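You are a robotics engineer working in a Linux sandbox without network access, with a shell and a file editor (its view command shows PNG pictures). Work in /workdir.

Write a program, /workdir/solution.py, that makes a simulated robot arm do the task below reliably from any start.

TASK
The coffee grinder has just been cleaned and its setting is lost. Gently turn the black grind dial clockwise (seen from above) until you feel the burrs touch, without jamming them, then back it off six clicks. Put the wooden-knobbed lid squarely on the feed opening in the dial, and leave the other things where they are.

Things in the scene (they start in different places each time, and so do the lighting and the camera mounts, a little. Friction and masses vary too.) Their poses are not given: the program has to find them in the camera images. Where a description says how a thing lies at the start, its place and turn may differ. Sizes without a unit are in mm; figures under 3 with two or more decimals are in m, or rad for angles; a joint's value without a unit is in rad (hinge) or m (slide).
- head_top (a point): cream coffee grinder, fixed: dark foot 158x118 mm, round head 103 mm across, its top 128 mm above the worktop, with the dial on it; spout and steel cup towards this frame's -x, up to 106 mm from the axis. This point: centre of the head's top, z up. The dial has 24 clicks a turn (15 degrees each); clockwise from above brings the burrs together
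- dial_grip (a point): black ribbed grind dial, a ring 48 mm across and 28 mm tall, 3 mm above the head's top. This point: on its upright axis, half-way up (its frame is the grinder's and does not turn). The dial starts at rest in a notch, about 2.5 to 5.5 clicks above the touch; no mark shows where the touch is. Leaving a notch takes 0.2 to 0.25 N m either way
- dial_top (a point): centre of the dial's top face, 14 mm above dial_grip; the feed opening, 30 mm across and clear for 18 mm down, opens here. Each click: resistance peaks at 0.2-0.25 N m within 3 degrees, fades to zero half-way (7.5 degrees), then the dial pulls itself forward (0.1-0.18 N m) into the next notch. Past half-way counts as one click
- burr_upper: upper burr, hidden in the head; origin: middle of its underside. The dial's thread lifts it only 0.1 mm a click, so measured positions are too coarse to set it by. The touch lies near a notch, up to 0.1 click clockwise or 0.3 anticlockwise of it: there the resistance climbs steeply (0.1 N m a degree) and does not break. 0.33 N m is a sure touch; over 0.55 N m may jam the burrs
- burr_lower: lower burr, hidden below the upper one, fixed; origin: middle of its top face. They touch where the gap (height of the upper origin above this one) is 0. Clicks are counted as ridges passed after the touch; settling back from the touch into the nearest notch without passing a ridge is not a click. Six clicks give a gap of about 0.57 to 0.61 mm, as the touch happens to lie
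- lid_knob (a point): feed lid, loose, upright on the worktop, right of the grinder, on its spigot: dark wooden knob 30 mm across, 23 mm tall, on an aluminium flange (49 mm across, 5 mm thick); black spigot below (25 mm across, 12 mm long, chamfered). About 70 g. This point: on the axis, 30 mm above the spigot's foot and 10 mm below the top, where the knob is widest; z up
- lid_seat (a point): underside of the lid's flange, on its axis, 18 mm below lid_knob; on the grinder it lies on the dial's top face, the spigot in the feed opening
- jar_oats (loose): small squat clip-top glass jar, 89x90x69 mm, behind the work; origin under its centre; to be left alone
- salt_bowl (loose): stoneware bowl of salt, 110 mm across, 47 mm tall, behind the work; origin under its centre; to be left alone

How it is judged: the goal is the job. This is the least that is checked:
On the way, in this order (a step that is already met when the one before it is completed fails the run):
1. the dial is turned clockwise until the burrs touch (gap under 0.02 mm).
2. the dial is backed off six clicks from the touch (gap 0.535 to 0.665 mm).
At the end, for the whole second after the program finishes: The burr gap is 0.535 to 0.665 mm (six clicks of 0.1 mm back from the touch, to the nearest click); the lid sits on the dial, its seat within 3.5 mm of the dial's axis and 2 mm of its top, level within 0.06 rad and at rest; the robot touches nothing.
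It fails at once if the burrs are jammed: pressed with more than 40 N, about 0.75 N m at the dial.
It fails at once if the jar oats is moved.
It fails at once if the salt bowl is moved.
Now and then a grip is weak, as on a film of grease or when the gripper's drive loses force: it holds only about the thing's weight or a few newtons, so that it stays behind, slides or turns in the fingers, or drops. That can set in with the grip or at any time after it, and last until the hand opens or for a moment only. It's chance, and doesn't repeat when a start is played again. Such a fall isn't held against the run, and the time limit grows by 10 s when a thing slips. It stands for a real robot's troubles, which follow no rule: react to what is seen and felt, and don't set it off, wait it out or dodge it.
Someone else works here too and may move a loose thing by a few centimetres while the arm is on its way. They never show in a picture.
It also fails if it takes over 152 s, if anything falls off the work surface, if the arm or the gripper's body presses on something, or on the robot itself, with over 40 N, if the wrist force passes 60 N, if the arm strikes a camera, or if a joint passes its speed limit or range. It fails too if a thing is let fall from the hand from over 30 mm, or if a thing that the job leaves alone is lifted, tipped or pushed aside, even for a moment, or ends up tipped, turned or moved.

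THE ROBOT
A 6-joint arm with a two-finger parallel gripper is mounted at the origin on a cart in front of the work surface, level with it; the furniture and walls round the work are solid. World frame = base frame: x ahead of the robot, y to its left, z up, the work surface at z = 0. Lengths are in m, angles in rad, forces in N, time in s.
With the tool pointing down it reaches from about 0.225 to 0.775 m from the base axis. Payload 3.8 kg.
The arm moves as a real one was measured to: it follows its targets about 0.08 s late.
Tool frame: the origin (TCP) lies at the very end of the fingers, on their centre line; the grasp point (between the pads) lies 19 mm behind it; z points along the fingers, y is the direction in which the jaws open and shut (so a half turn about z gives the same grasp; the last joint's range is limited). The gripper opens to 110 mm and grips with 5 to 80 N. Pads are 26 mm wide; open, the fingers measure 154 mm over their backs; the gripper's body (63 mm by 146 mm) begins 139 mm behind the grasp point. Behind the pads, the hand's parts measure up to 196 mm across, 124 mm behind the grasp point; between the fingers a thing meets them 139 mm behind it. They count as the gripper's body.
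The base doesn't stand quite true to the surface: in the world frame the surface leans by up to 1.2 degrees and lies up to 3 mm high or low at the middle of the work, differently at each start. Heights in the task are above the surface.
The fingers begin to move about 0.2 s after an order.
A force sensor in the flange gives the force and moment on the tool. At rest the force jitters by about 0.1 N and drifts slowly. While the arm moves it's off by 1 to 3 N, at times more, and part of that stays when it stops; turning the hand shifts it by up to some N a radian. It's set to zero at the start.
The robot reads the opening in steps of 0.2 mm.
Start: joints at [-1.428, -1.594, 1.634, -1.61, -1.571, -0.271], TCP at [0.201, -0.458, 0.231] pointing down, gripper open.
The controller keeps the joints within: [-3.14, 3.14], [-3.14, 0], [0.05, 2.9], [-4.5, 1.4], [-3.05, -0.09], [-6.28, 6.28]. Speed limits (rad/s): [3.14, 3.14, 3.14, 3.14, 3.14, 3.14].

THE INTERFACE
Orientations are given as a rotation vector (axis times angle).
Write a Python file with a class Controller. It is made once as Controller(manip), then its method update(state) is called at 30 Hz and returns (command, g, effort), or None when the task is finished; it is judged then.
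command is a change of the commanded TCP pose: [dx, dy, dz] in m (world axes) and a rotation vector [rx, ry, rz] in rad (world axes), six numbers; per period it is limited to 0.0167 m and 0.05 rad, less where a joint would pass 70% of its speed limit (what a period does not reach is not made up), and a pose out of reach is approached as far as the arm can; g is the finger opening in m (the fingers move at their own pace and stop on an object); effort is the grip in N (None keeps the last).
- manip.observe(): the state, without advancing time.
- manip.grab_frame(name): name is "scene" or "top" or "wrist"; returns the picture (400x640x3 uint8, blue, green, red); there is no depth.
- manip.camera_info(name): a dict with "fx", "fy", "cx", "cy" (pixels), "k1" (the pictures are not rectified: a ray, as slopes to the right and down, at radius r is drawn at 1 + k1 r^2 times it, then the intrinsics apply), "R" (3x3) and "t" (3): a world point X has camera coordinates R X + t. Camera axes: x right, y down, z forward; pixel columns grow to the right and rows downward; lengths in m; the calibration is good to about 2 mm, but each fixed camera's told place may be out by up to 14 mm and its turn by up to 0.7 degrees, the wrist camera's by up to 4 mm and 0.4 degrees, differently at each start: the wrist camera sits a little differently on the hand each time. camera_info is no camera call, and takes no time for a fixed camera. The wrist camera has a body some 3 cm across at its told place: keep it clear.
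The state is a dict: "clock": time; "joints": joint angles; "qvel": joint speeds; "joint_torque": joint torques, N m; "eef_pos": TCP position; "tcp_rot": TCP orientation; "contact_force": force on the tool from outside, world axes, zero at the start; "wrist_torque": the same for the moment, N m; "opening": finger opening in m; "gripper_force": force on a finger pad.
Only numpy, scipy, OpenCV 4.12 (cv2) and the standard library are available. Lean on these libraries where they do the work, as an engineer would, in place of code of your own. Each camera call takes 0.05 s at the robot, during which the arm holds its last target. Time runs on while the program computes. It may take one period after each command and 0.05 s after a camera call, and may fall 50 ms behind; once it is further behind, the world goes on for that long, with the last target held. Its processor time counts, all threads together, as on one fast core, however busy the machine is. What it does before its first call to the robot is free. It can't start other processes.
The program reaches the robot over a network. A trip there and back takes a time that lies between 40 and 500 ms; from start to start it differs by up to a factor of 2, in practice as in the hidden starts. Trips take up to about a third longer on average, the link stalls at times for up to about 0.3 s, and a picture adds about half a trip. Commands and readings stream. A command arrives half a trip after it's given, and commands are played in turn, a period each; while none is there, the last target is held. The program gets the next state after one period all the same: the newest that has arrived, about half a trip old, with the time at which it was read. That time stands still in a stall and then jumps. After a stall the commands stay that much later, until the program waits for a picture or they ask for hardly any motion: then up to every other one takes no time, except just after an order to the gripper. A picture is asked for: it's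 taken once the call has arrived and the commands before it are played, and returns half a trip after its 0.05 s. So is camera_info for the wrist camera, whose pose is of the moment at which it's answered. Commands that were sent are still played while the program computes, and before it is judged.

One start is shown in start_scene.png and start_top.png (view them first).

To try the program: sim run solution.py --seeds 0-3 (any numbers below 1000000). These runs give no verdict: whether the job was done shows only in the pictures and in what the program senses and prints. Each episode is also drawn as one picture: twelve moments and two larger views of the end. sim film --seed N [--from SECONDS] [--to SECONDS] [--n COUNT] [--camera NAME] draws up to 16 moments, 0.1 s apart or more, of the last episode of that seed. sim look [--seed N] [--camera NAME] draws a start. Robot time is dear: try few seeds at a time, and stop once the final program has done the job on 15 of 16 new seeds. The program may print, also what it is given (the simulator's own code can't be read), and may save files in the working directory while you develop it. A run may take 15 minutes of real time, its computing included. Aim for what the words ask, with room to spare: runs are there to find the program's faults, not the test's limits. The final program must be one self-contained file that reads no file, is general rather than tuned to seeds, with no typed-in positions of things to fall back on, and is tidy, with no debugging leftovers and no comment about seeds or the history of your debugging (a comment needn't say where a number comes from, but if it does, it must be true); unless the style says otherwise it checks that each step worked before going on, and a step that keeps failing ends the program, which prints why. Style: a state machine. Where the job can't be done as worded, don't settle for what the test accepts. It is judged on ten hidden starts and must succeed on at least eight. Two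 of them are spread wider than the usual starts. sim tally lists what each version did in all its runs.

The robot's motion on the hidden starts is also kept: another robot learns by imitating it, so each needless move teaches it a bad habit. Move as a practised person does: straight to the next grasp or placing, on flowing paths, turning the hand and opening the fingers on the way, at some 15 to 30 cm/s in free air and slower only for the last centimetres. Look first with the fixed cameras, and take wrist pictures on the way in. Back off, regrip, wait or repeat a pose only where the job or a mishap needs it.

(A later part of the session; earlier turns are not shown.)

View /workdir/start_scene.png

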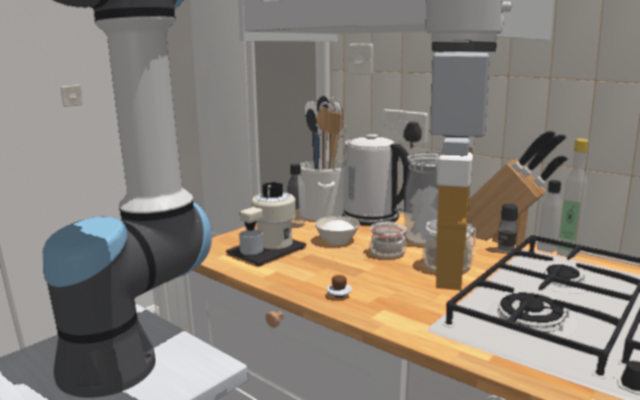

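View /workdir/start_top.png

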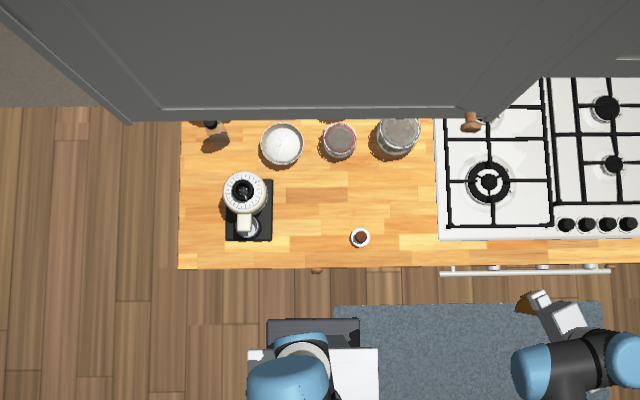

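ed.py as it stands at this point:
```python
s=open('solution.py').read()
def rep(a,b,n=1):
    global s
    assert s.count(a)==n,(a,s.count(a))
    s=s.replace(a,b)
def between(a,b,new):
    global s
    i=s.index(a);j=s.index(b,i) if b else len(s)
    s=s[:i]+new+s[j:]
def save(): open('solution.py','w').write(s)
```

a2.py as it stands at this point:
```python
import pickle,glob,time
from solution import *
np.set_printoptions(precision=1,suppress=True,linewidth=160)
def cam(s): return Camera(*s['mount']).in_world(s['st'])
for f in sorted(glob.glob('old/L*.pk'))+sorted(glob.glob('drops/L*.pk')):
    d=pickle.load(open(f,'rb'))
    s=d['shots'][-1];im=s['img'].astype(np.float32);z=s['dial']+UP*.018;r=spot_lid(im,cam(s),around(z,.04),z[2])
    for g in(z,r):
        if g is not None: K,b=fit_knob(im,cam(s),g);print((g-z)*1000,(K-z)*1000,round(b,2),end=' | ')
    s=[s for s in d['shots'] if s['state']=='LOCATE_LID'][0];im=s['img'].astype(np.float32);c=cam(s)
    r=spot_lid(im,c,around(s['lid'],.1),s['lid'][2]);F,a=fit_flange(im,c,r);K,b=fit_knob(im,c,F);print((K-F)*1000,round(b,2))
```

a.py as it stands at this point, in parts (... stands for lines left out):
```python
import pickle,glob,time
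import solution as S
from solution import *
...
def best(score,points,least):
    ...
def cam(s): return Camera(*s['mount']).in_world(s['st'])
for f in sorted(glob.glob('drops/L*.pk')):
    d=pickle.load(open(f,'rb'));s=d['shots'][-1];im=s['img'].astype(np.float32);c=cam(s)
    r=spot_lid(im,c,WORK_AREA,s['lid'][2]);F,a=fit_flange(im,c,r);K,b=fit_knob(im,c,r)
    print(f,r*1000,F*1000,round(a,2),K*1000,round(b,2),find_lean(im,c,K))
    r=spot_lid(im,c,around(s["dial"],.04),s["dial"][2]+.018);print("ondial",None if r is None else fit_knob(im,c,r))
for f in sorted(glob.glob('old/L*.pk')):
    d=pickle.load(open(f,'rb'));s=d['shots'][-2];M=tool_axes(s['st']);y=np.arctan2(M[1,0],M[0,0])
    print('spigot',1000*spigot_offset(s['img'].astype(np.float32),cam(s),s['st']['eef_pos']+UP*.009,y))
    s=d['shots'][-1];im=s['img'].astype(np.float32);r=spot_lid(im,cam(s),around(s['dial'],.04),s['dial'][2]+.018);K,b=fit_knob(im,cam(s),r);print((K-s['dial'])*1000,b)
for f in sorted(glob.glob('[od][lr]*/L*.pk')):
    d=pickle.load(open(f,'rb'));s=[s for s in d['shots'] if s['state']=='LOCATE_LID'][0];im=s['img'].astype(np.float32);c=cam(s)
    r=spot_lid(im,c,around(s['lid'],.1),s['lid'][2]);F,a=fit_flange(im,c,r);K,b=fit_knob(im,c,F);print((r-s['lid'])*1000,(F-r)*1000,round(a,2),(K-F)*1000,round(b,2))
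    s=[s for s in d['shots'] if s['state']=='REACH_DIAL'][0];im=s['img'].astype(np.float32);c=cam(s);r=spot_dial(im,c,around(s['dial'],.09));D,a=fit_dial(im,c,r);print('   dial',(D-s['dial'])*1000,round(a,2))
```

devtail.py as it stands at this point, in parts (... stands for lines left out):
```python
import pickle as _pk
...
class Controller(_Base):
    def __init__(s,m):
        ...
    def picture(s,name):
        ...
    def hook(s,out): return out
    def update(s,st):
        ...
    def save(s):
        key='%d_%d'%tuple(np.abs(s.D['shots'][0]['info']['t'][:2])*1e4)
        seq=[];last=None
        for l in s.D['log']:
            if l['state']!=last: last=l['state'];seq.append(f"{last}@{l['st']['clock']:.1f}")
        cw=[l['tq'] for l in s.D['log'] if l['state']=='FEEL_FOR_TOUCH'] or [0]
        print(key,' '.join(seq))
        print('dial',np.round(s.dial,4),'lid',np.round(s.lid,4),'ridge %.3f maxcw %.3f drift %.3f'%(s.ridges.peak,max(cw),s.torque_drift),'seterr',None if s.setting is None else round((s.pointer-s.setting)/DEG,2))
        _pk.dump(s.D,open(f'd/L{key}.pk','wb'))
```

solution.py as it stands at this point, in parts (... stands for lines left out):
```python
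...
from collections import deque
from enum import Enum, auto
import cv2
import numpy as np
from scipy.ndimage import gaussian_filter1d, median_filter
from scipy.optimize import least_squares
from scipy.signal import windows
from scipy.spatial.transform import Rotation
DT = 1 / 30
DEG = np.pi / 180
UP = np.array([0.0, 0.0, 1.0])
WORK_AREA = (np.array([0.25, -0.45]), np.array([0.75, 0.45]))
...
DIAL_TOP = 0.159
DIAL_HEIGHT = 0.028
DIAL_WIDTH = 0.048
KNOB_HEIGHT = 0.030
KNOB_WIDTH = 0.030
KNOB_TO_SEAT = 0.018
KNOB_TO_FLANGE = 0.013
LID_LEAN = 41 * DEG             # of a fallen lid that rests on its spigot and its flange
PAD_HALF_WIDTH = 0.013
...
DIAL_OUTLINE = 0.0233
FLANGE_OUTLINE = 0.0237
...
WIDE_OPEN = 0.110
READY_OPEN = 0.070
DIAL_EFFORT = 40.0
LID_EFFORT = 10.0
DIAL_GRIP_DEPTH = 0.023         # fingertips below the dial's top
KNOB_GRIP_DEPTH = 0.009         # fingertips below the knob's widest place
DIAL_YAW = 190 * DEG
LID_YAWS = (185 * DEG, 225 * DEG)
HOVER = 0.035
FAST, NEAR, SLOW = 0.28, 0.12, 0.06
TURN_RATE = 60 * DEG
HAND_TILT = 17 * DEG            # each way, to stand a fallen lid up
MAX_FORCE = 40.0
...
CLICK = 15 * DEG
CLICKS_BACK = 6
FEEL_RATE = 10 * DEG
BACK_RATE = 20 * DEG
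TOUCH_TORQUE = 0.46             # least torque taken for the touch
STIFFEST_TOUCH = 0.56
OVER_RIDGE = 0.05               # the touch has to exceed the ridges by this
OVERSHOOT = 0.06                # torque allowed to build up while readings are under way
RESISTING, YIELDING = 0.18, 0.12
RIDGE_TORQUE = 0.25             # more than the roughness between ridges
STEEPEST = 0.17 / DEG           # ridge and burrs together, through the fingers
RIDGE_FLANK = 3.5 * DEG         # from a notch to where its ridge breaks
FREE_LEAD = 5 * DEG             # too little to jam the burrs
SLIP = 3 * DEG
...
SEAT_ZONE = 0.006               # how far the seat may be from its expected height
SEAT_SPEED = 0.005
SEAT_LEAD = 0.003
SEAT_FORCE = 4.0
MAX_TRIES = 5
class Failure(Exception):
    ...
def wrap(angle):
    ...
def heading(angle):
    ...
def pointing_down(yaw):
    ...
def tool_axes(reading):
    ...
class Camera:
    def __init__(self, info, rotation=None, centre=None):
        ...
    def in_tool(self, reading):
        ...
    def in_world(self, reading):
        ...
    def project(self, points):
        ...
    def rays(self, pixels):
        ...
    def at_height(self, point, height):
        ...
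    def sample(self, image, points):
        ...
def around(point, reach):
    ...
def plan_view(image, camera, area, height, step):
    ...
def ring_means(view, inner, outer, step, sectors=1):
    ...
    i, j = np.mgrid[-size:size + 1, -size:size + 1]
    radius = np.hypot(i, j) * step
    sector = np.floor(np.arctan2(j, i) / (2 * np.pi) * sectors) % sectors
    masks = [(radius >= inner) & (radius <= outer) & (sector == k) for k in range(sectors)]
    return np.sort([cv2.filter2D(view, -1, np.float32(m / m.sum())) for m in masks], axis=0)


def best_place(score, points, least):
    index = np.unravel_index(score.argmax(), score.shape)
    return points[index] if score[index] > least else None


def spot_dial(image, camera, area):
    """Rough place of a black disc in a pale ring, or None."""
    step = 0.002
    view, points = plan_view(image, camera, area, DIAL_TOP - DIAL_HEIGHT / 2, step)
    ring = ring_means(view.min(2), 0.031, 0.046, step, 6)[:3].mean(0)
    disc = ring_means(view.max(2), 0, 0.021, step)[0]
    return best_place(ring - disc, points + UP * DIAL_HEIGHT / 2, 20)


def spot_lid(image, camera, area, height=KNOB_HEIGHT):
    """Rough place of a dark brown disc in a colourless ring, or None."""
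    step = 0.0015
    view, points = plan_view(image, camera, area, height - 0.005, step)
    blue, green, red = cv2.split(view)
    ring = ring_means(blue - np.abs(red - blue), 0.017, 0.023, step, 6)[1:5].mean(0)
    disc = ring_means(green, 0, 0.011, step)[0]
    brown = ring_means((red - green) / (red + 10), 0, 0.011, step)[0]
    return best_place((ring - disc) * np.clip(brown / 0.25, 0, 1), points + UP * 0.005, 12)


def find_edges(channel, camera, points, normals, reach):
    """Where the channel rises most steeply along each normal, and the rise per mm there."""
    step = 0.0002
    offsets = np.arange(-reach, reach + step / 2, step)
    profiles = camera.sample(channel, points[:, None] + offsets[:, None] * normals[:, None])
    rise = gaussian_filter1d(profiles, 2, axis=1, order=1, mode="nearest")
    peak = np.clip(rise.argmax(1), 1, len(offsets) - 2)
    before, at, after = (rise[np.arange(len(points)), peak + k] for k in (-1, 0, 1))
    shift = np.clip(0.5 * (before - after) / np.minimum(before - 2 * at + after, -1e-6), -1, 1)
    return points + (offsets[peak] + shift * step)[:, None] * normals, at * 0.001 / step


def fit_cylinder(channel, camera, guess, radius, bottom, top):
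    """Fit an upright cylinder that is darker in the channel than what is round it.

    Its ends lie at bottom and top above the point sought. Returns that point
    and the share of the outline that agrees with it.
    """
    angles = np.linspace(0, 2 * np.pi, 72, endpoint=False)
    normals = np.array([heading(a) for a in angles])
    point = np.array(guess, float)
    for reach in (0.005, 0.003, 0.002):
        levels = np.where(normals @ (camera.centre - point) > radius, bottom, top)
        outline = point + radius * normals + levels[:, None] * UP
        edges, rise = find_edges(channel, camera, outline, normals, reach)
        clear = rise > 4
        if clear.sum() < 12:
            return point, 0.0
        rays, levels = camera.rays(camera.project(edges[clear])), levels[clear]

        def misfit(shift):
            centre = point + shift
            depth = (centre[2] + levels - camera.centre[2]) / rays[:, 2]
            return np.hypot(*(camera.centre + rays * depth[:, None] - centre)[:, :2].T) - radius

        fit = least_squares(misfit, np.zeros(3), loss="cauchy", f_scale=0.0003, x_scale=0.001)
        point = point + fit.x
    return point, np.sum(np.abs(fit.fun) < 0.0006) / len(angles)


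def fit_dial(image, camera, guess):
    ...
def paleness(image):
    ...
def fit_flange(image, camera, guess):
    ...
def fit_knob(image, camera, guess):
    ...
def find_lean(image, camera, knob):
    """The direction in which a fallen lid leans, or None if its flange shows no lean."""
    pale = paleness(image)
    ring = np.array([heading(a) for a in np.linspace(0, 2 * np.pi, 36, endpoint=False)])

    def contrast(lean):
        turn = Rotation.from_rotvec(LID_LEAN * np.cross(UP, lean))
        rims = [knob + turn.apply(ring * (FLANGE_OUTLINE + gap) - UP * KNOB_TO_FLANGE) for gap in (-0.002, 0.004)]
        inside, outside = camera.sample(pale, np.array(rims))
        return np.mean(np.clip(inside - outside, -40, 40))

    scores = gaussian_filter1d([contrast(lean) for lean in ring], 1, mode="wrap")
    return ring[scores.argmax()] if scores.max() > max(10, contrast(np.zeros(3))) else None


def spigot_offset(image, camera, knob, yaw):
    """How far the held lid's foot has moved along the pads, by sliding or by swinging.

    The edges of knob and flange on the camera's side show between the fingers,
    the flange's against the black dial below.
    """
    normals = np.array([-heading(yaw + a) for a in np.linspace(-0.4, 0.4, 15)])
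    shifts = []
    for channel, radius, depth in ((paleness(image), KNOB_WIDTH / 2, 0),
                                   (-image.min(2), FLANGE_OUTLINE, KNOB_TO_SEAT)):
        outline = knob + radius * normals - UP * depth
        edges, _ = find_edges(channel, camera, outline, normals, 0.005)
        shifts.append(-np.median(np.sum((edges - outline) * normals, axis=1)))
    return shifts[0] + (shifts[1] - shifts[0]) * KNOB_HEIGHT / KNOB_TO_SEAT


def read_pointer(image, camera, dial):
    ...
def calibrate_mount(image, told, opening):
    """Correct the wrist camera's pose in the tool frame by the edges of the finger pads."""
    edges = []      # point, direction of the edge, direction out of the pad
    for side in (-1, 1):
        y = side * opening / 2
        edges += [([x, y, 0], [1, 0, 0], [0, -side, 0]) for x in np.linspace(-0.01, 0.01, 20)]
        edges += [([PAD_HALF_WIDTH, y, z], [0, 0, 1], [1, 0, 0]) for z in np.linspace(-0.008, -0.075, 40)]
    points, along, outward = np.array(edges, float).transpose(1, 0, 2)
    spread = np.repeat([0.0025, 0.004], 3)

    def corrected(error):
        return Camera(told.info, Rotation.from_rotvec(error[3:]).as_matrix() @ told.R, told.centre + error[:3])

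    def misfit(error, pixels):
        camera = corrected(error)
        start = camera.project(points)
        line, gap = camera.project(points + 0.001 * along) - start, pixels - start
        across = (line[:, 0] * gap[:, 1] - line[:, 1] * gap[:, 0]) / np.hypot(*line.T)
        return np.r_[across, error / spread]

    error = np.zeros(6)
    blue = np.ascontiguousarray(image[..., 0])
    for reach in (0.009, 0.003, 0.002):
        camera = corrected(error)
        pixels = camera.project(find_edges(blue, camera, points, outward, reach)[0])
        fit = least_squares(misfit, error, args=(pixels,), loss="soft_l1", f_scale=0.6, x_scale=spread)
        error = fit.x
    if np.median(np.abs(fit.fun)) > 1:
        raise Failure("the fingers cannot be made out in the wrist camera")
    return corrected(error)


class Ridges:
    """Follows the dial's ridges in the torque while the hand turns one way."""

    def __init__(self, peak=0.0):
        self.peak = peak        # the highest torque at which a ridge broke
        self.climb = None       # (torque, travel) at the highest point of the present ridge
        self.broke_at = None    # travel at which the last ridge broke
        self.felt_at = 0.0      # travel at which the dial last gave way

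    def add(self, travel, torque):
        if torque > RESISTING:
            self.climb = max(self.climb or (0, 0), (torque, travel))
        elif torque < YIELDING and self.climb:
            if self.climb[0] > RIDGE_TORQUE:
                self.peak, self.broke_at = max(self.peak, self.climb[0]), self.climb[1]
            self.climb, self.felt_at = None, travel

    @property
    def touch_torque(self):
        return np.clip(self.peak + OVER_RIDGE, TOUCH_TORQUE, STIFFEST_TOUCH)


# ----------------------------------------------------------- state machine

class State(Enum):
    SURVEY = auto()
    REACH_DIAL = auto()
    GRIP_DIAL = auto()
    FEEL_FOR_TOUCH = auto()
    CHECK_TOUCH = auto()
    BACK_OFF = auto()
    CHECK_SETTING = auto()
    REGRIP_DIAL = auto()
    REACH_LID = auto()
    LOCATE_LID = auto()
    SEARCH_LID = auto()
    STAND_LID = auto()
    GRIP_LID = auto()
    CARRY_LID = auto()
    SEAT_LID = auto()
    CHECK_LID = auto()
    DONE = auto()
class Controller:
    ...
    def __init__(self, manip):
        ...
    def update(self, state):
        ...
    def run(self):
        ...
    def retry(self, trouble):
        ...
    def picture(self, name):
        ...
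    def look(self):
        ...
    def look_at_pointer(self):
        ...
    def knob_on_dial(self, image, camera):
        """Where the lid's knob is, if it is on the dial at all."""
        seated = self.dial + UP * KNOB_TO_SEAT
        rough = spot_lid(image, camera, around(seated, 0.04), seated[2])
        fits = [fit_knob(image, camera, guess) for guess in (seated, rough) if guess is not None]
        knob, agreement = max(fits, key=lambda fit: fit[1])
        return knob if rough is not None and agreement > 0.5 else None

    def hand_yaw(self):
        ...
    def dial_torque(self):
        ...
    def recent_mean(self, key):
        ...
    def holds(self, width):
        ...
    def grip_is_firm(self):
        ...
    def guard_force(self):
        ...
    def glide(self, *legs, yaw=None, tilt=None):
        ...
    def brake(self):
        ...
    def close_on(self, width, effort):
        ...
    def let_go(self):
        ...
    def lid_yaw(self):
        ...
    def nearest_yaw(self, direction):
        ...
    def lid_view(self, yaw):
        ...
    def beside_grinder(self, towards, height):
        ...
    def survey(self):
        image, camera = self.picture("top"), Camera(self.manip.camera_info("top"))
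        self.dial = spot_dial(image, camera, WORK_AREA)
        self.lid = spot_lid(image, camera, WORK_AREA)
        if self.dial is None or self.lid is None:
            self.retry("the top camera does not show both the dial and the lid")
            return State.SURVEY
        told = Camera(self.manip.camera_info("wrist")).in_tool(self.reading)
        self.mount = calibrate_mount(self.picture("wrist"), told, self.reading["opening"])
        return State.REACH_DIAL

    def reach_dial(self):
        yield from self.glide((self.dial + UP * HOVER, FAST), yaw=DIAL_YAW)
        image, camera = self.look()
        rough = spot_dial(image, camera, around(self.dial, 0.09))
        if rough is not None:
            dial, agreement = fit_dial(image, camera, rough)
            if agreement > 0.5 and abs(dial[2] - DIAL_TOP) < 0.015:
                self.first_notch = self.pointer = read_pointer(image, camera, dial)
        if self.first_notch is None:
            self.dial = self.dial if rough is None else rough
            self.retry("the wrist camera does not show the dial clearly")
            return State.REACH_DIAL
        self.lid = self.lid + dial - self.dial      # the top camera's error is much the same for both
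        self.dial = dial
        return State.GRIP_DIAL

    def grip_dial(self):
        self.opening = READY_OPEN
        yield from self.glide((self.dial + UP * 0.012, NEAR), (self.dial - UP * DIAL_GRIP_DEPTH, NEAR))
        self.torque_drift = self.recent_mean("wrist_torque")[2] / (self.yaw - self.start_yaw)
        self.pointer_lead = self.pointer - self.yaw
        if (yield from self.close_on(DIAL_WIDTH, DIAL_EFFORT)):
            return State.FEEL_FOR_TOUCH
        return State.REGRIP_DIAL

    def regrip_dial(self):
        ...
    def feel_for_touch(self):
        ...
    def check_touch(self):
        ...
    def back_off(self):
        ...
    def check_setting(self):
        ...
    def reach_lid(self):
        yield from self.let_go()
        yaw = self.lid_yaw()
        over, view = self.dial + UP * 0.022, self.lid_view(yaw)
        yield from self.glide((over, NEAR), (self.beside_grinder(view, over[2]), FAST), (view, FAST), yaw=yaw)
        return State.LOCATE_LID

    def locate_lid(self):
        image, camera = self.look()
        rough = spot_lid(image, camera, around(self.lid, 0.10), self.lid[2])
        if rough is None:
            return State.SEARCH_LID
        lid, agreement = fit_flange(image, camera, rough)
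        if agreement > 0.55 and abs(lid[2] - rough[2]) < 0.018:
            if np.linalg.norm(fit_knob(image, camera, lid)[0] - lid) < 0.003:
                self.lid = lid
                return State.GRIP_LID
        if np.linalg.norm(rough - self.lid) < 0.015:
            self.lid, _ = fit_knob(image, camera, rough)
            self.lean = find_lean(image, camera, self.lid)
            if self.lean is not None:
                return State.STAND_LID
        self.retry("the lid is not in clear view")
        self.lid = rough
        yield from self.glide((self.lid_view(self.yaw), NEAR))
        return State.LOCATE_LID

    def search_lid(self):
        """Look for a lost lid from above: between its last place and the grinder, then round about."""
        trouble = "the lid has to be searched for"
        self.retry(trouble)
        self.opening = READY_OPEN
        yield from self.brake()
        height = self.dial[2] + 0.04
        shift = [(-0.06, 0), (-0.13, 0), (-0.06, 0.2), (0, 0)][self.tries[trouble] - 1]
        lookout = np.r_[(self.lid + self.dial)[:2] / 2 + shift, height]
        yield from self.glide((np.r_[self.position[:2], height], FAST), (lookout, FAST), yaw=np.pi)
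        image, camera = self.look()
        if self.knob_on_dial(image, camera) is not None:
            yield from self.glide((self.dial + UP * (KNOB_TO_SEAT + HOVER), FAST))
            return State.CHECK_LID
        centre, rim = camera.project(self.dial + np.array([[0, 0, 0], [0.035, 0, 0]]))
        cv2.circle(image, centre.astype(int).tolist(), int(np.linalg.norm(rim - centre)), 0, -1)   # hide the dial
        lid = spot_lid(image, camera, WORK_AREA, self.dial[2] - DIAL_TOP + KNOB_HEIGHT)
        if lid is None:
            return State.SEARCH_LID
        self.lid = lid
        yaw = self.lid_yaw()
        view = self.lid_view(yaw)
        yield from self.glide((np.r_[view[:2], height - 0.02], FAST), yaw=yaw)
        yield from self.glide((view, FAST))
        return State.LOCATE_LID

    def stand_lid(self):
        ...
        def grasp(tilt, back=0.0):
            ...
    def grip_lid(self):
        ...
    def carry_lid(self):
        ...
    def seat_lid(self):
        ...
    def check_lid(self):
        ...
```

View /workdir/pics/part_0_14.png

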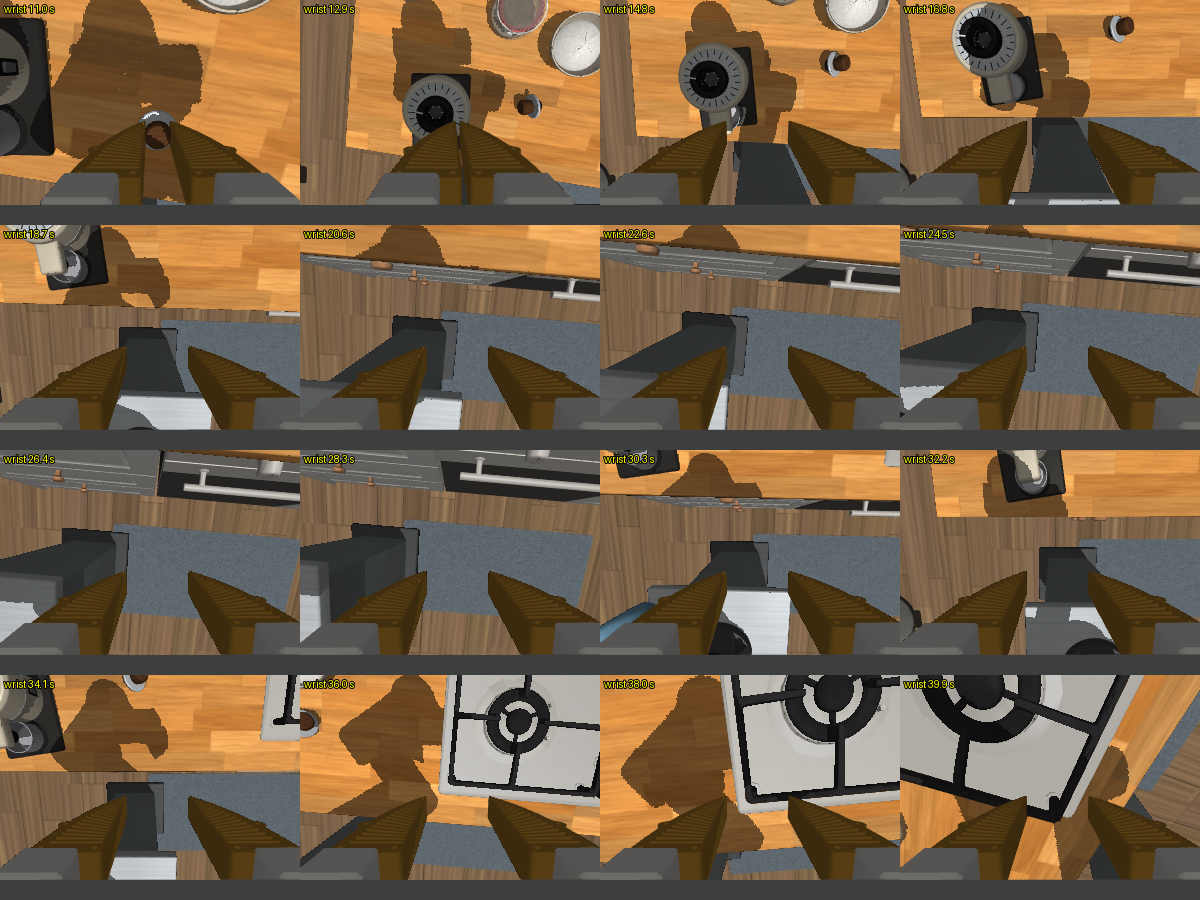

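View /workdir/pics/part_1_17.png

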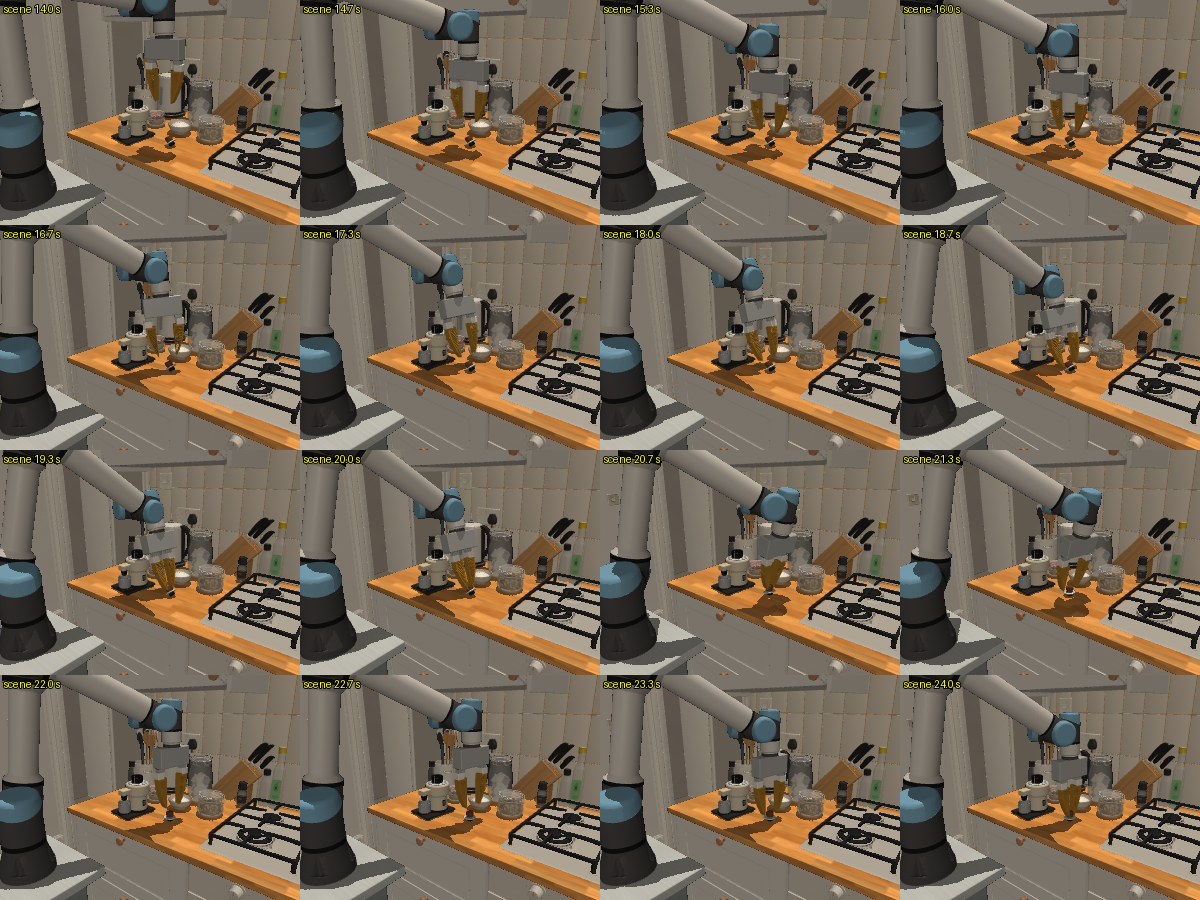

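```bash
cd /workdir; mkdir -p drops2; mv d/L*.pk drops2/; python3 - <<'E'
from ed import *
between("def spot_lid(","def find_edges",'''def spot_lid(image, camera, area, height=KNOB_HEIGHT):
    """Rough place of a brown disc, darker than all round it and with bare metal beside it, or None."""
    step = 0.002
    view, points = plan_view(image, camera, area, height - 0.003, step)
    blue, green, red = cv2.split(view)
    metal = ring_means(np.maximum(blue - np.abs(red - blue), 0), 0.017, 0.023, step, 6)[3:].mean(0)
    ring = ring_means(green, 0.018, 0.023, step, 6)[1]
    disc = ring_means(green, 0, 0.012, step)[0]
    brown = ring_means((red - green) / (red + 10), 0, 0.011, step, 4)[0]
    score = (ring - disc) / (ring + disc + 20) * np.minimum(metal / (disc + 10), 1) * np.clip(brown / 0.1 - 1, 0, 1)
    return best_place(score, points + UP * 0.003, 0.08)


''')
save()
E
cat > a.py <<'E'
import pickle,glob,time
import solution as S
from solution import *
np.set_printoptions(precision=0,suppress=True,linewidth=160)
bp=S.best_place;SC=[0,0,0]
def best(score,points,least):
    k=np.unravel_index(score.argmax(),score.shape);s=score.copy();cv2.circle(s,(int(k[1]),int(k[0])),20,-999,-1);SC[:]=score.max(),s.max(),points[np.unravel_index(s.argmax(),s.shape)];return bp(score,points,-1)
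S.best_place=best
def cam(s): return Camera(s['info']) if s['name']=='top' else Camera(*s['mount']).in_world(s['st'])
for f in sorted(glob.glob('old/L*.pk'))+sorted(glob.glob('drops*/L*.pk')):
    d=pickle.load(open(f,'rb'))
    for s in d['shots']:
        if s['state'] not in('SURVEY','LOCATE_LID','SEARCH_LID','CHECK_LID') or (s['name']=='wrist' and s['mount'] is None): continue
        im=s['img'].astype(np.float32);c=cam(s)
        r=spot_lid(im,c,WORK_AREA) if s['state']!='CHECK_LID' else spot_lid(im,c,around(s['dial'],.04),s['dial'][2]+.018)
        print(f[-12:],s['state'][:6],'%.2f %.2f'%tuple(SC[:2]),r*1000,SC[2]*1000,'knob %.2f'%fit_knob(im,c,r)[1])
E
python3 a.py
```

```text
L110_5676.pk SURVEY 0.55 0.14 [ 446. -116.   30.] [540.  86.  30.] knob 0.64
L110_5676.pk LOCATE 0.32 0.09 [ 442. -118.   30.] [ 440. -296.   30.] knob 0.85
L110_5676.pk CHECK_ 0.42 0.19 [486. 133. 179.] [456. 173. 179.] knob 0.93
L126_5246.pk SURVEY 0.57 0.15 [ 430. -208.   30.] [576. -36.  30.] knob 0.54
L126_5246.pk LOCATE 0.31 0.09 [ 440. -232.   30.] [ 304. -234.   30.] knob 1.00
L126_5246.pk CHECK_ 0.26 0.20 [503. 158. 181.] [465. 198. 181.] knob 0.47
L170_5538.pk SURVEY 0.48 0.16 [ 480. -174.   30.] [682. 140.  30.] knob 0.67
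L170_5538.pk LOCATE 0.40 0.16 [ 488. -184.   30.] [ 446. -322.   30.] knob 1.00
L170_5538.pk CHECK_ 0.28 0.22 [492.  63. 175.] [532.  25. 175.] knob 0.96
/L24_5431.pk SURVEY 0.54 0.10 [ 508. -202.   30.] [ 346. -380.   30.] knob 0.00
/L24_5431.pk LOCATE 0.34 0.10 [ 496. -170.   30.] [ 560. -356.   30.] knob 1.00
/L24_5431.pk CHECK_ 0.37 0.13 [500. 158. 175.] [460. 196. 175.] knob 1.00
L125_5501.pk SURVEY 0.40 0.11 [ 384. -278.   30.] [ 706. -394.   30.] knob 0.81
L125_5501.pk LOCATE 0.35 0.09 [ 382. -286.   30.] [ 294. -390.   30.] knob 1.00
L125_5501.pk SEARCH 0.38 0.11 [ 426. -226.   30.] [ 268. -354.   30.] knob 0.61
L140_5513.pk SURVEY 0.53 0.15 [ 490. -260.   30.] [ 696. -392.   30.] knob 0.74
L140_5513.pk LOCATE 0.47 0.13 [ 492. -272.   30.] [ 478. -322.   30.] knob 1.00
L140_5513.pk SEARCH 0.48 0.13 [ 492. -266.   30.] [308. 212.  30.] knob 0.36
L188_5238.pk SURVEY 0.44 0.18 [ 498. -202.   30.] [476.   8.  30.] knob 0.00
L188_5238.pk LOCATE 0.41 0.11 [ 518. -214.   30.] [ 474. -382.   30.] knob 1.00
L188_5238.pk SEARCH 0.41 0.15 [ 530. -164.   30.] [344. 150.  30.] knob 0.68
L209_5630.pk SURVEY 0.54 0.13 [444. -34.  30.] [ 710. -392.   30.] knob 0.00
L209_5630.pk LOCATE 0.16 0.11 [448. -48.  30.] [356.  84.  30.] knob 0.90
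L209_5630.pk SEARCH 0.35 0.11 [446. -46.  30.] [286. 278.  30.] knob 0.85
L243_5477.pk SURVEY 0.45 0.09 [468. -90.  30.] [ 360. -360.   30.] knob 0.71
L243_5477.pk LOCATE 0.31 0.11 [ 440. -124.   30.] [ 416. -272.   30.] knob 0.97
L243_5477.pk SEARCH 0.40 0.10 [444. -96.  30.] [ 288. -314.   30.] knob 0.92
/L41_5478.pk SURVEY 0.48 0.17 [536. -82.  30.] [494. 144.  30.] knob 0.68
/L41_5478.pk LOCATE 0.46 0.12 [536. -88.  30.] [ 494. -250.   30.] knob 1.00
/L41_5478.pk SEARCH 0.43 0.12 [546. -56.  30.] [ 324. -238.   30.] knob 0.64
/L62_5368.pk SURVEY 0.46 0.21 [ 452. -212.   30.] [614. -78.  30.] knob 0.75
/L62_5368.pk LOCATE 0.31 0.08 [ 480. -206.   30.] [362. -68.  30.] knob 0.83
/L62_5368.pk SEARCH 0.26 0.11 [ 472. -182.   30.] [312. 190.  30.] knob 0.64
/L63_5527.pk SURVEY 0.44 0.18 [ 424. -204.   30.] [ 688. -410.   30.] knob 0.68
/L63_5527.pk LOCATE 0.36 0.13 [ 442. -204.   30.] [ 348. -312.   30.] knob 1.00
/L63_5527.pk SEARCH 0.32 0.14 [ 440. -194.   30.] [342.  32.  30.] knob 0.74
L125_5501.pk SURVEY 0.40 0.11 [ 384. -278.   30.] [ 706. -394.   30.] knob 0.81
L125_5501.pk LOCATE 0.35 0.09 [ 382. -286.   30.] [ 294. -390.   30.] knob 1.00
L125_5501.pk SEARCH 0.39 0.09 [ 408. -212.   30.] [ 250. -368.   30.] knob 0.94
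L125_5501.pk LOCATE 0.33 0.10 [ 406. -216.   30.] [ 308. -312.   30.] knob 1.00
L125_5501.pk CHECK_ 0.25 0.12 [508. 104. 176.] [468.  90. 176.] knob 1.00
L188_5238.pk SURVEY 0.44 0.18 [ 498. -202.   30.] [476.   8.  30.] knob 0.00
L188_5238.pk LOCATE 0.42 0.11 [ 518. -214.   30.] [ 474. -382.   30.] knob 1.00
L188_5238.pk SEARCH 0.39 0.15 [ 516. -120.   30.] [ 332. -356.   30.] knob 0.65
L188_5238.pk LOCATE 0.39 0.14 [ 520. -122.   30.] [ 462. -296.   30.] knob 0.69
L188_5238.pk LOCATE 0.28 0.18 [ 520. -122.   30.] [604. -66.  30.] knob 0.92
L188_5238.pk CHECK_ 0.39 0.01 [520.  41. 179.] [560.  83. 179.] knob 0.97
/L41_5478.pk SURVEY 0.48 0.17 [536. -82.  30.] [494. 144.  30.] knob 0.68
/L41_5478.pk LOCATE 0.46 0.12 [536. -88.  30.] [ 494. -250.   30.] knob 1.00
/L41_5478.pk SEARCH 0.50 0.13 [532. -70.  30.] [ 314. -238.   30.] knob 0.89
/L41_5478.pk LOCATE 0.46 0.12 [534. -72.  30.] [ 474. -236.   30.] knob 0.99
/L41_5478.pk CHECK_ 0.46 0.08 [466. 127. 178.] [426. 111. 178.] knob 0.99
/L62_5368.pk SURVEY 0.46 0.21 [ 452. -212.   30.] [614. -78.  30.] knob 0.75
/L62_5368.pk LOCATE 0.31 0.08 [ 480. -206.   30.] [362. -68.  30.] knob 0.83
/L62_5368.pk SEARCH 0.34 0.12 [ 492. -118.   30.] [302. 188.  30.] knob 0.75
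/L62_5368.pk LOCATE 0.31 0.07 [ 494. -116.   30.] [404.  20.  30.] knob 0.94
/L62_5368.pk CHECK_ 0.23 0.11 [510. 112. 181.] [554.  70. 181.] knob 0.93
```

```bash
cd /workdir; python3 - <<'E'
from ed import *
between("def best_place(","def spot_dial",'''def best_places(score, points, least, count):
    """The places of the highest peaks of a score, best first."""
    peaks = (score == cv2.dilate(score, np.ones((15, 15)))) & (score > least)
    return points[peaks][np.argsort(-score[peaks])[:count]]


''')
rep('''"""Rough place of a black disc in a pale ring, or None."""''','''"""Rough places of black discs in pale rings."""''')
rep("def spot_dial(","def spot_dials(")
rep("best_place(ring - disc, points + UP * DIAL_HEIGHT / 2, 20)","best_places(ring - disc, points + UP * DIAL_HEIGHT / 2, 20, 3)")
between("def spot_lid(","def find_edges",'''def spot_lids(image, camera, area, height):
    """Rough places of brown discs, darker than what is round them, with bare metal beside them."""
    step = 0.002
    view, points = plan_view(image, camera, area, height - 0.003, step)
    blue, green, red = cv2.split(view)
    disc = ring_means(green, 0, 0.012, step)[0]
    ring = ring_means(green, 0.018, 0.023, step, 6)[1]
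    brown = ring_means((red - green) / (red + 10), 0, 0.011, step, 4)[0]
    metal = ring_means(np.maximum(blue - np.abs(red - blue), 0), 0.017, 0.023, step, 6)
    metal = np.minimum(metal / (disc + 10), 1)
    score = (ring - disc) / (ring + disc + 20) * np.clip(brown / 0.1 - 1, 0, 1) * (metal[3:].mean(0) + metal[1])
    return best_places(score, points + UP * 0.003, 0.1, 4)


''')
rep("def spigot_offset(",'''def find_lid(image, camera, area, height):
    """The lid's place and its lean (None if it is upright), or None if no outline fits."""
    for rough in spot_lids(image, camera, area, height):
        lid, agreement = fit_flange(image, camera, rough)
        if agreement > 0.6 and abs(lid[2] - height) < 0.02:
            return lid, None
        knob, agreement = fit_knob(image, camera, rough)
        lean = find_lean(image, camera, knob) if agreement > 0.45 else None
        if lean is not None:
            return knob, lean
    return None


def spigot_offset(''')
rep("""        rough = spot_lid(image, camera, around(seated, 0.04), seated[2])
        fits = [fit_knob(image, camera, guess) for guess in (seated, rough) if guess is not None]
        knob, agreement = max(fits, key=lambda fit: fit[1])
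        return knob if rough is not None and agreement > 0.5 else None
""","""        guesses = [seated, *spot_lids(image, camera, around(seated, 0.03), seated[2])]
        knob, agreement = max((fit_knob(image, camera, guess) for guess in guesses), key=lambda fit: fit[1])
        return knob if agreement > 0.6 else None
""")
rep("""        self.dial = spot_dial(image, camera, WORK_AREA)
        self.lid = spot_lid(image, camera, WORK_AREA)
        if self.dial is None or self.lid is None:
            self.retry("the top camera does not show both the dial and the lid")
            return State.SURVEY
""","""        dials = spot_dials(image, camera, WORK_AREA)
        lids = spot_lids(image, camera, WORK_AREA, KNOB_HEIGHT)
        if not (len(dials) and len(lids)):
            self.retry("the top camera does not show both the dial and the lid")
            return State.SURVEY
        self.dial, self.lid = dials[0], lids[0]
""")
between("        rough = spot_dial(image, camera, around(self.dial","    def grip_dial",'''        for rough in spot_dials(image, camera, around(self.dial, 0.09)):
            dial, agreement = fit_dial(image, camera, rough)
            pointer = read_pointer(image, camera, dial)
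            if agreement > 0.5 and abs(dial[2] - DIAL_TOP) < 0.015 and pointer is not None:
                self.lid = self.lid + dial - self.dial      # the top camera's error is much the same for both
                self.dial, self.first_notch, self.pointer = dial, pointer, pointer
                return State.GRIP_DIAL
        self.retry("the wrist camera does not show the dial clearly")
        self.dial = self.dial + 0.01 * heading(self.yaw)    # another view, further from the fingers
        return State.REACH_DIAL

''')
between("    def locate_lid(","    def search_lid",'''    def locate_lid(self):
        found = find_lid(*self.look(), around(self.lid, 0.10), self.lid[2])
        if found is None:
            return State.SEARCH_LID
        self.lid, self.lean = found
        return State.GRIP_LID if self.lean is None else State.STAND_LID

''')
between("        centre, rim = camera.project","        yaw = self.lid_yaw()\n        view",'''        found = find_lid(image, camera, WORK_AREA, self.dial[2] - DIAL_TOP + KNOB_HEIGHT)
        if found is None:
            return State.SEARCH_LID
        self.lid, self.lean = found
''')
save()
E
cat > a.py <<'E'
import pickle,glob,time
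import solution as S
from solution import *
np.set_printoptions(precision=2,suppress=True,linewidth=160)
bp=S.best_places;SC=[0]
def best(score,points,least,count):
    peaks = (score == cv2.dilate(score, np.ones((15, 15))));SC[0]=-np.sort(-score[peaks])[:2];return bp(score,points,least,count)
S.best_places=best
gf=S.gaussian_filter1d;LC=[0]
def g2(*a,**k):
    r=gf(*a,**k)
    if len(r)==36: LC[0]=r.max()
    return r
S.gaussian_filter1d=g2
def cam(s): return Camera(s['info']) if s['name']=='top' else Camera(*s['mount']).in_world(s['st'])
for f in sorted(glob.glob('old/L*.pk'))+sorted(glob.glob('drops*/L*.pk')):
    d=pickle.load(open(f,'rb'))
    for s in d['shots']:
        if s['state'] not in('SURVEY','LOCATE_LID','SEARCH_LID') or (s['name']=='wrist' and s['mount'] is None): continue
        im=s['img'].astype(np.float32);c=cam(s)
        R=spot_lids(im,c,WORK_AREA,.03);o=''
        if s['name']!='top':
          for r in R:
            F,a=fit_flange(im,c,r);K,b=fit_knob(im,c,r);l=find_lean(im,c,K);o+=' | F%.2f z%.0f K%.2f L%.0f%s'%(a,F[2]*1000,b,LC[0],'*' if l is not None else '')
        print(f[-12:],s['state'][:6],SC[0],o)
E
python3 a.py
```

```text
L110_5676.pk SURVEY [1.09 0.13] 
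L110_5676.pk LOCATE [0.64 0.1 ]  | F1.00 z34 K0.85 L22
L126_5246.pk SURVEY [1.14 0.16] 
L126_5246.pk LOCATE [0.58 0.08]  | F0.99 z33 K1.00 L20
L170_5538.pk SURVEY [0.97 0.19] 
L170_5538.pk LOCATE [0.8  0.23]  | F1.00 z28 K1.00 L20 | F0.00 z30 K0.22 L2 | F0.29 z-114 K0.32 L6
/L24_5431.pk SURVEY [1.07 0.12] 
/L24_5431.pk LOCATE [0.68 0.14]  | F0.97 z28 K1.00 L16 | F0.00 z30 K0.22 L2
L125_5501.pk SURVEY [0.81 0.14] 
L125_5501.pk LOCATE [0.69 0.09]  | F1.00 z22 K1.00 L11
L125_5501.pk SEARCH [0.55 0.18]  | F0.29 z119 K0.60 L27* | F0.00 z30 K0.00 L-0 | F0.00 z30 K0.00 L1
L140_5513.pk SURVEY [1.05 0.19] 
L140_5513.pk LOCATE [0.94 0.13]  | F1.00 z35 K1.00 L22 | F0.00 z293 K0.25 L4 | F0.00 z30 K0.24 L5
L140_5513.pk SEARCH [0.97 0.23]  | F0.78 z33 K0.36 L13 | F0.00 z30 K0.00 L-1 | F0.00 z30 K0.00 L-0
L188_5238.pk SURVEY [0.88 0.21] 
L188_5238.pk LOCATE [0.81 0.19]  | F1.00 z28 K1.00 L19 | F0.00 z30 K0.00 L1
L188_5238.pk SEARCH [0.41 0.19]  | F0.31 z99 K0.68 L28* | F0.00 z30 K0.00 L2 | F0.00 z30 K0.00 L0 | F0.00 z30 K0.18 L-1
L209_5630.pk SURVEY [1.09 0.16] 
L209_5630.pk LOCATE [0.32 0.11]  | F1.00 z30 K0.90 L21 | F0.00 z30 K0.00 L0
L209_5630.pk SEARCH [0.7  0.17]  | F0.97 z30 K0.85 L22 | F0.00 z30 K0.22 L-1 | F0.00 z30 K0.18 L1
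L243_5477.pk SURVEY [0.9  0.09] 
L243_5477.pk LOCATE [0.62 0.1 ]  | F0.88 z31 K0.97 L23 | F0.00 z30 K0.00 L2 | F0.00 z30 K0.15 L1
L243_5477.pk SEARCH [0.79 0.17]  | F1.00 z35 K0.92 L21 | F0.00 z30 K0.00 L-1
/L41_5478.pk SURVEY [0.97 0.33] 
/L41_5478.pk LOCATE [0.92 0.11]  | F1.00 z33 K1.00 L18 | F0.00 z30 K0.00 L0
/L41_5478.pk SEARCH [0.46 0.21]  | F0.26 z30 K0.57 L28* | F0.00 z30 K0.12 L-1 | F0.00 z440 K0.17 L3
/L62_5368.pk SURVEY [0.93 0.2 ] 
/L62_5368.pk LOCATE [0.62 0.08]  | F1.00 z35 K0.83 L17
/L62_5368.pk SEARCH [0.26 0.14]  | F0.35 z43 K0.64 L27* | F0.00 z30 K0.00 L-0 | F0.00 z30 K0.00 L-1
/L63_5527.pk SURVEY [0.89 0.24] 
/L63_5527.pk LOCATE [0.71 0.13]  | F1.00 z29 K1.00 L21 | F0.00 z30 K0.28 L0 | F0.00 z30 K0.18 L0 | F0.00 z30 K0.00 L1
/L63_5527.pk SEARCH [0.4  0.12]  | F0.89 z30 K0.76 L19 | F0.00 z30 K0.00 L5
L125_5501.pk SURVEY [0.81 0.14] 
L125_5501.pk LOCATE [0.69 0.09]  | F1.00 z22 K1.00 L11
L125_5501.pk SEARCH [0.77 0.15]  | F1.00 z25 K0.94 L23 | F0.00 z30 K0.00 L1
L125_5501.pk LOCATE [0.65 0.09]  | F0.99 z24 K1.00 L15
L188_5238.pk SURVEY [0.88 0.21] 
L188_5238.pk LOCATE [0.84 0.19]  | F1.00 z27 K1.00 L19 | F0.00 z30 K0.11 L-1
L188_5238.pk SEARCH [0.45 0.27]  | F0.36 z29 K0.64 L28* | F0.00 z437 K0.00 L4 | F0.00 z30 K0.15 L3 | F0.00 z30 K0.21 L6
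L188_5238.pk LOCATE [0.4  0.14]  | F0.42 z52 K0.60 L28* | F0.00 z30 K0.00 L1 | F0.00 z30 K0.28 L-0
L188_5238.pk LOCATE [0.56 0.17]  | F1.00 z30 K0.92 L21 | F0.00 z30 K0.14 L2 | F0.00 z30 K0.00 L-1 | F0.00 z298 K0.19 L-0
/L41_5478.pk SURVEY [0.97 0.33] 
/L41_5478.pk LOCATE [0.92 0.11]  | F1.00 z33 K1.00 L18 | F0.00 z30 K0.00 L0
/L41_5478.pk SEARCH [1.   0.22]  | F1.00 z32 K0.89 L23 | F0.00 z30 K0.17 L-1 | F0.00 z30 K0.18 L-1
/L41_5478.pk LOCATE [0.92 0.1 ]  | F1.00 z33 K0.99 L18 | F0.00 z30 K0.00 L0
/L62_5368.pk SURVEY [0.93 0.2 ] 
/L62_5368.pk LOCATE [0.62 0.08]  | F1.00 z35 K0.83 L17
/L62_5368.pk SEARCH [0.68 0.15]  | F1.00 z35 K0.75 L21 | F0.00 z30 K0.19 L-0 | F0.00 z30 K0.00 L-0
/L62_5368.pk LOCATE [0.62 0.07]  | F0.93 z34 K0.94 L20
```

```bash
cd /workdir; python3 - <<'E'
from ed import *
rep('np.zeros(3), loss="cauchy"','np.zeros(3), bounds=(-0.03, 0.03), loss="cauchy"')
rep("max(10, contrast","max(15, contrast")
save()
E
python3 a.py | grep -v SURVEY | cut -c1-70 | head -12; python3 a2.py 2>&1 | tail -1
cat solution.py devtail.py droptail.py > dev.py; sim run dev.py --seeds 14,18,19 | grep -v drawn; mv d/L*.pk drops2/
sed -i "s/        print(key,' '.join(seq))/        print(key,' '.join(seq))\n        Q=[l['st']['eef_pos'][2] for l in s.D['log'] if l['state']=='SEAT_LID'];print('seat',round((min(Q or [0])-s.dial[2]-.009)*1000,1),end=' ')/" devtail.py
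cat solution.py devtail.py > dev.py; sim run dev.py --seeds 20-27 | grep -v drawn
```

```text
L110_5676.pk LOCATE [0.64 0.1 ]  | F1.00 z34 K0.85 L22
L126_5246.pk LOCATE [0.58 0.08]  | F0.99 z33 K1.00 L20
L170_5538.pk LOCATE [0.8  0.23]  | F1.00 z28 K1.00 L20 | F0.00 z30 K0.
/L24_5431.pk LOCATE [0.68 0.14]  | F0.97 z28 K1.00 L16 | F0.00 z30 K0.
L125_5501.pk LOCATE [0.69 0.09]  | F1.00 z22 K1.00 L11
L125_5501.pk SEARCH [0.55 0.18]  | F0.32 z118 K0.60 L27* | F0.00 z30 K
L140_5513.pk LOCATE [0.94 0.13]  | F1.00 z35 K1.00 L22 | F0.14 z96 K0.
L140_5513.pk SEARCH [0.97 0.23]  | F0.78 z33 K0.36 L13 | F0.00 z30 K0.
L188_5238.pk LOCATE [0.81 0.19]  | F1.00 z28 K1.00 L19 | F0.00 z30 K0.
L188_5238.pk SEARCH [0.41 0.19]  | F0.32 z97 K0.68 L28* | F0.00 z30 K0
L209_5630.pk LOCATE [0.32 0.11]  | F1.00 z30 K0.90 L21 | F0.00 z30 K0.
L209_5630.pk SEARCH [0.7  0.17]  | F0.97 z30 K0.85 L22 | F0.00 z30 K0.
NameError: name 'spot_lid' is not defined. Did you mean: 'spot_lids'?
seed 14: ran (36.78 s, 0.51 s of it while the program computed)
  peaks (forces smoothed over 0.04 s; joint_speed as a share of its limit): {'wrist_N': 16.48, 'joint_speed': 0.39}
  printed:
    13.5 s: the lid has to be searched for
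    18.5 s: the lid has fallen over
    Done: the dial is six clicks back from the touch and the lid is on.
    209_5630 REACH_DIAL@0.0 REACH_LID@5.0 GRIP_LID@7.8 CARRY_LID@10.8 SEARCH_LID@12.4 STAND_LID@17.4 GRIP_LID@24.7 CARRY_LID@27.7 SEAT_LID@29.5 DONE@34.2
    dial [0.4868 0.1458 0.1583] lid [ 0.5072 -0.0716  0.0317] ridge 0.000 maxcw 0.000 drift 0.000 seterr None
seed 18: ran (23.97 s, 0.33 s of it while the program computed)
  peaks (forces smoothed over 0.04 s; joint_speed as a share of its limit): {'wrist_N': 14.17, 'joint_speed': 0.25}; upsets: ['lid was moved 35 mm at 7.1 s']
  printed:
    11.4 s: the lid has to be searched for
    Done: the dial is six clicks back from the touch and the lid is on.
    223_5516 REACH_DIAL@0.0 REACH_LID@4.5 GRIP_LID@7.4 CARRY_LID@10.0 SEARCH_LID@11.4 GRIP_LID@14.8 CARRY_LID@17.2 SEAT_LID@19.2 DONE@22.0
    dial [0.4995 0.2108 0.1602] lid [ 0.529  -0.1121  0.0333] ridge 0.000 maxcw 0.000 drift 0.000 seterr None
seed 19: ran (22.73 s, 0.9 s of it while the program computed)
  peaks (forces smoothed over 0.04 s; joint_speed as a share of its limit): {'wrist_N': 3.62, 'joint_speed': 0.25}
  printed:
    12.5 s: the lid has to be searched for
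    14.6 s: the lid has to be searched for
    16.4 s: the lid has to be searched for
    18.7 s: the lid has to be searched for
    Gave up in SEARCH_LID: the lid has to be searched for, 5 times.
    151_5632 REACH_DIAL@0.0 REACH_LID@4.6 GRIP_LID@7.5 CARRY_LID@10.4 SEARCH_LID@12.5
    dial [0.5034 0.0618 0.1577] lid [ 0.4717 -0.2587  0.0281] ridge 0.000 maxcw 0.000 drift 0.000 seterr None
3 run
seed 20: ran (47.01 s, 0.25 s of it while the program computed)
  peaks (forces smoothed over 0.04 s; joint_speed as a share of its limit): {'wrist_N': 16.21, 'joint_speed': 0.23}; upsets: ['lid was moved 26 mm at 3.5 s']
  printed:
    The burrs touch 5 clicks in, at 0.50 N m.
    Done: the dial is six clicks back from the touch and the lid is on.
    240_5463 REACH_DIAL@0.0 GRIP_DIAL@4.6 FEEL_FOR_TOUCH@7.2 BACK_OFF@26.1 REACH_LID@31.8 GRIP_LID@35.2 CARRY_LID@38.2 SEAT_LID@40.3 DONE@44.5
    seat -1.6 dial [0.5094 0.0821 0.1598] lid [ 0.4379 -0.2365  0.0348] ridge 0.360 maxcw 0.456 drift 0.047 seterr 0.36
seed 21: ran (40.08 s, 0.17 s of it while the program computed)
  peaks (forces smoothed over 0.04 s; joint_speed as a share of its limit): {'wrist_N': 16.19, 'joint_speed': 0.22}
  printed:
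    The burrs touch 5 clicks in, at 0.49 N m.
    Done: the dial is six clicks back from the touch and the lid is on.
    171_5839 REACH_DIAL@0.0 GRIP_DIAL@4.0 FEEL_FOR_TOUCH@6.3 BACK_OFF@22.1 REACH_LID@27.6 GRIP_LID@30.5 CARRY_LID@32.8 SEAT_LID@34.8 DONE@38.0
    seat 2.0 dial [0.5308 0.0688 0.1568] lid [ 0.4892 -0.2231  0.0351] ridge 0.385 maxcw 0.459 drift 0.009 seterr -0.85
seed 22: ran (42.23 s, 0.17 s of it while the program computed)
  peaks (forces smoothed over 0.04 s; joint_speed as a share of its limit): {'wrist_N': 16.75, 'joint_speed': 0.21}
  printed:
    The burrs touch 3 clicks in, at 0.47 N m.
    Done: the dial is six clicks back from the touch and the lid is on.
    88_5663 REACH_DIAL@0.0 GRIP_DIAL@4.1 FEEL_FOR_TOUCH@7.1 BACK_OFF@21.5 REACH_LID@27.5 GRIP_LID@30.5 CARRY_LID@33.4 SEAT_LID@35.2 DONE@39.6
    seat -1.0 dial [ 0.4987 -0.0734  0.1574] lid [ 0.4292 -0.2434  0.0315] ridge 0.380 maxcw 0.458 drift 0.041 seterr 0.47
seed 23: ran (40.78 s, 0.23 s of it while the program computed)
  peaks (forces smoothed over 0.04 s; joint_speed as a share of its limit): {'wrist_N': 15.21, 'joint_speed': 0.25}; upsets: ['lid was moved 27 mm at 3.1 s']
  printed:
    The burrs touch 3 clicks in, at 0.51 N m.
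    Done: the dial is six clicks back from the touch and the lid is on.
    423_5433 REACH_DIAL@0.0 GRIP_DIAL@5.0 FEEL_FOR_TOUCH@7.7 BACK_OFF@19.2 REACH_LID@24.9 GRIP_LID@28.6 CARRY_LID@31.6 SEAT_LID@34.2 DONE@38.3
    seat -0.5 dial [0.4969 0.2255 0.1602] lid [ 0.3948 -0.2317  0.037 ] ridge 0.327 maxcw 0.454 drift -0.116 seterr -1.28
seed 24: ran (46.45 s, 0.27 s of it while the program computed)
  peaks (forces smoothed over 0.04 s; joint_speed as a share of its limit): {'wrist_N': 14.86, 'joint_speed': 0.22}; upsets: ['lid was moved 35 mm at 3.5 s']
  printed:
    The burrs touch 5 clicks in, at 0.49 N m.
    Done: the dial is six clicks back from the touch and the lid is on.
    225_5273 REACH_DIAL@0.0 GRIP_DIAL@4.4 FEEL_FOR_TOUCH@6.9 BACK_OFF@26.2 REACH_LID@31.8 GRIP_LID@34.8 CARRY_LID@37.6 SEAT_LID@39.6 DONE@44.1
    seat -3.4 dial [0.5074 0.0178 0.1607] lid [ 0.4253 -0.2439  0.0257] ridge 0.369 maxcw 0.437 drift -0.045 seterr 1.07
seed 25: ran (45.01 s, 0.25 s of it while the program computed)
  peaks (forces smoothed over 0.04 s; joint_speed as a share of its limit): {'wrist_N': 16.41, 'joint_speed': 0.25}
  printed:
    The burrs touch 4 clicks in, at 0.50 N m.
    Done: the dial is six clicks back from the touch and the lid is on.
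    350_5322 REACH_DIAL@0.0 GRIP_DIAL@5.0 FEEL_FOR_TOUCH@7.6 BACK_OFF@24.7 REACH_LID@30.4 GRIP_LID@33.4 CARRY_LID@36.4 SEAT_LID@38.2 DONE@42.5
    seat -0.6 dial [0.4886 0.1624 0.1598] lid [ 0.4568 -0.0553  0.0342] ridge 0.387 maxcw 0.448 drift 0.001 seterr -0.97
seed 26: ran (50.03 s, 0.22 s of it while the program computed)
  peaks (forces smoothed over 0.04 s; joint_speed as a share of its limit): {'wrist_N': 18.02, 'joint_speed': 0.22}
  printed:
    27.6 s: what was felt was not the touch
    The burrs touch 5 clicks in, at 0.49 N m.
    Done: the dial is six clicks back from the touch and the lid is on.
    39_5397 REACH_DIAL@0.0 GRIP_DIAL@4.1 FEEL_FOR_TOUCH@6.8 BACK_OFF@29.7 REACH_LID@35.7 GRIP_LID@38.6 CARRY_LID@41.4 SEAT_LID@43.2 DONE@47.5
    seat -1.0 dial [ 0.4749 -0.0484  0.1564] lid [ 0.5012 -0.2352  0.0303] ridge 0.408 maxcw 0.460 drift 0.017 seterr -0.29
seed 27: ran (44.27 s, 0.26 s of it while the program computed)
  peaks (forces smoothed over 0.04 s; joint_speed as a share of its limit): {'wrist_N': 22.39, 'joint_speed': 0.25}; upsets: ['lid was moved 32 mm at 2.5 s']
  printed:
    The burrs touch 5 clicks in, at 0.50 N m.
    Done: the dial is six clicks back from the touch and the lid is on.
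    400_5449 REACH_DIAL@0.0 GRIP_DIAL@4.3 FEEL_FOR_TOUCH@6.4 BACK_OFF@23.6 REACH_LID@29.1 GRIP_LID@32.4 CARRY_LID@34.9 SEAT_LID@37.5 DONE@42.2
    seat -5.1 dial [0.4873 0.1826 0.1623] lid [ 0.3545 -0.258   0.0228] ridge 0.412 maxcw 0.461 drift -0.015 seterr -0.04
8 run
```

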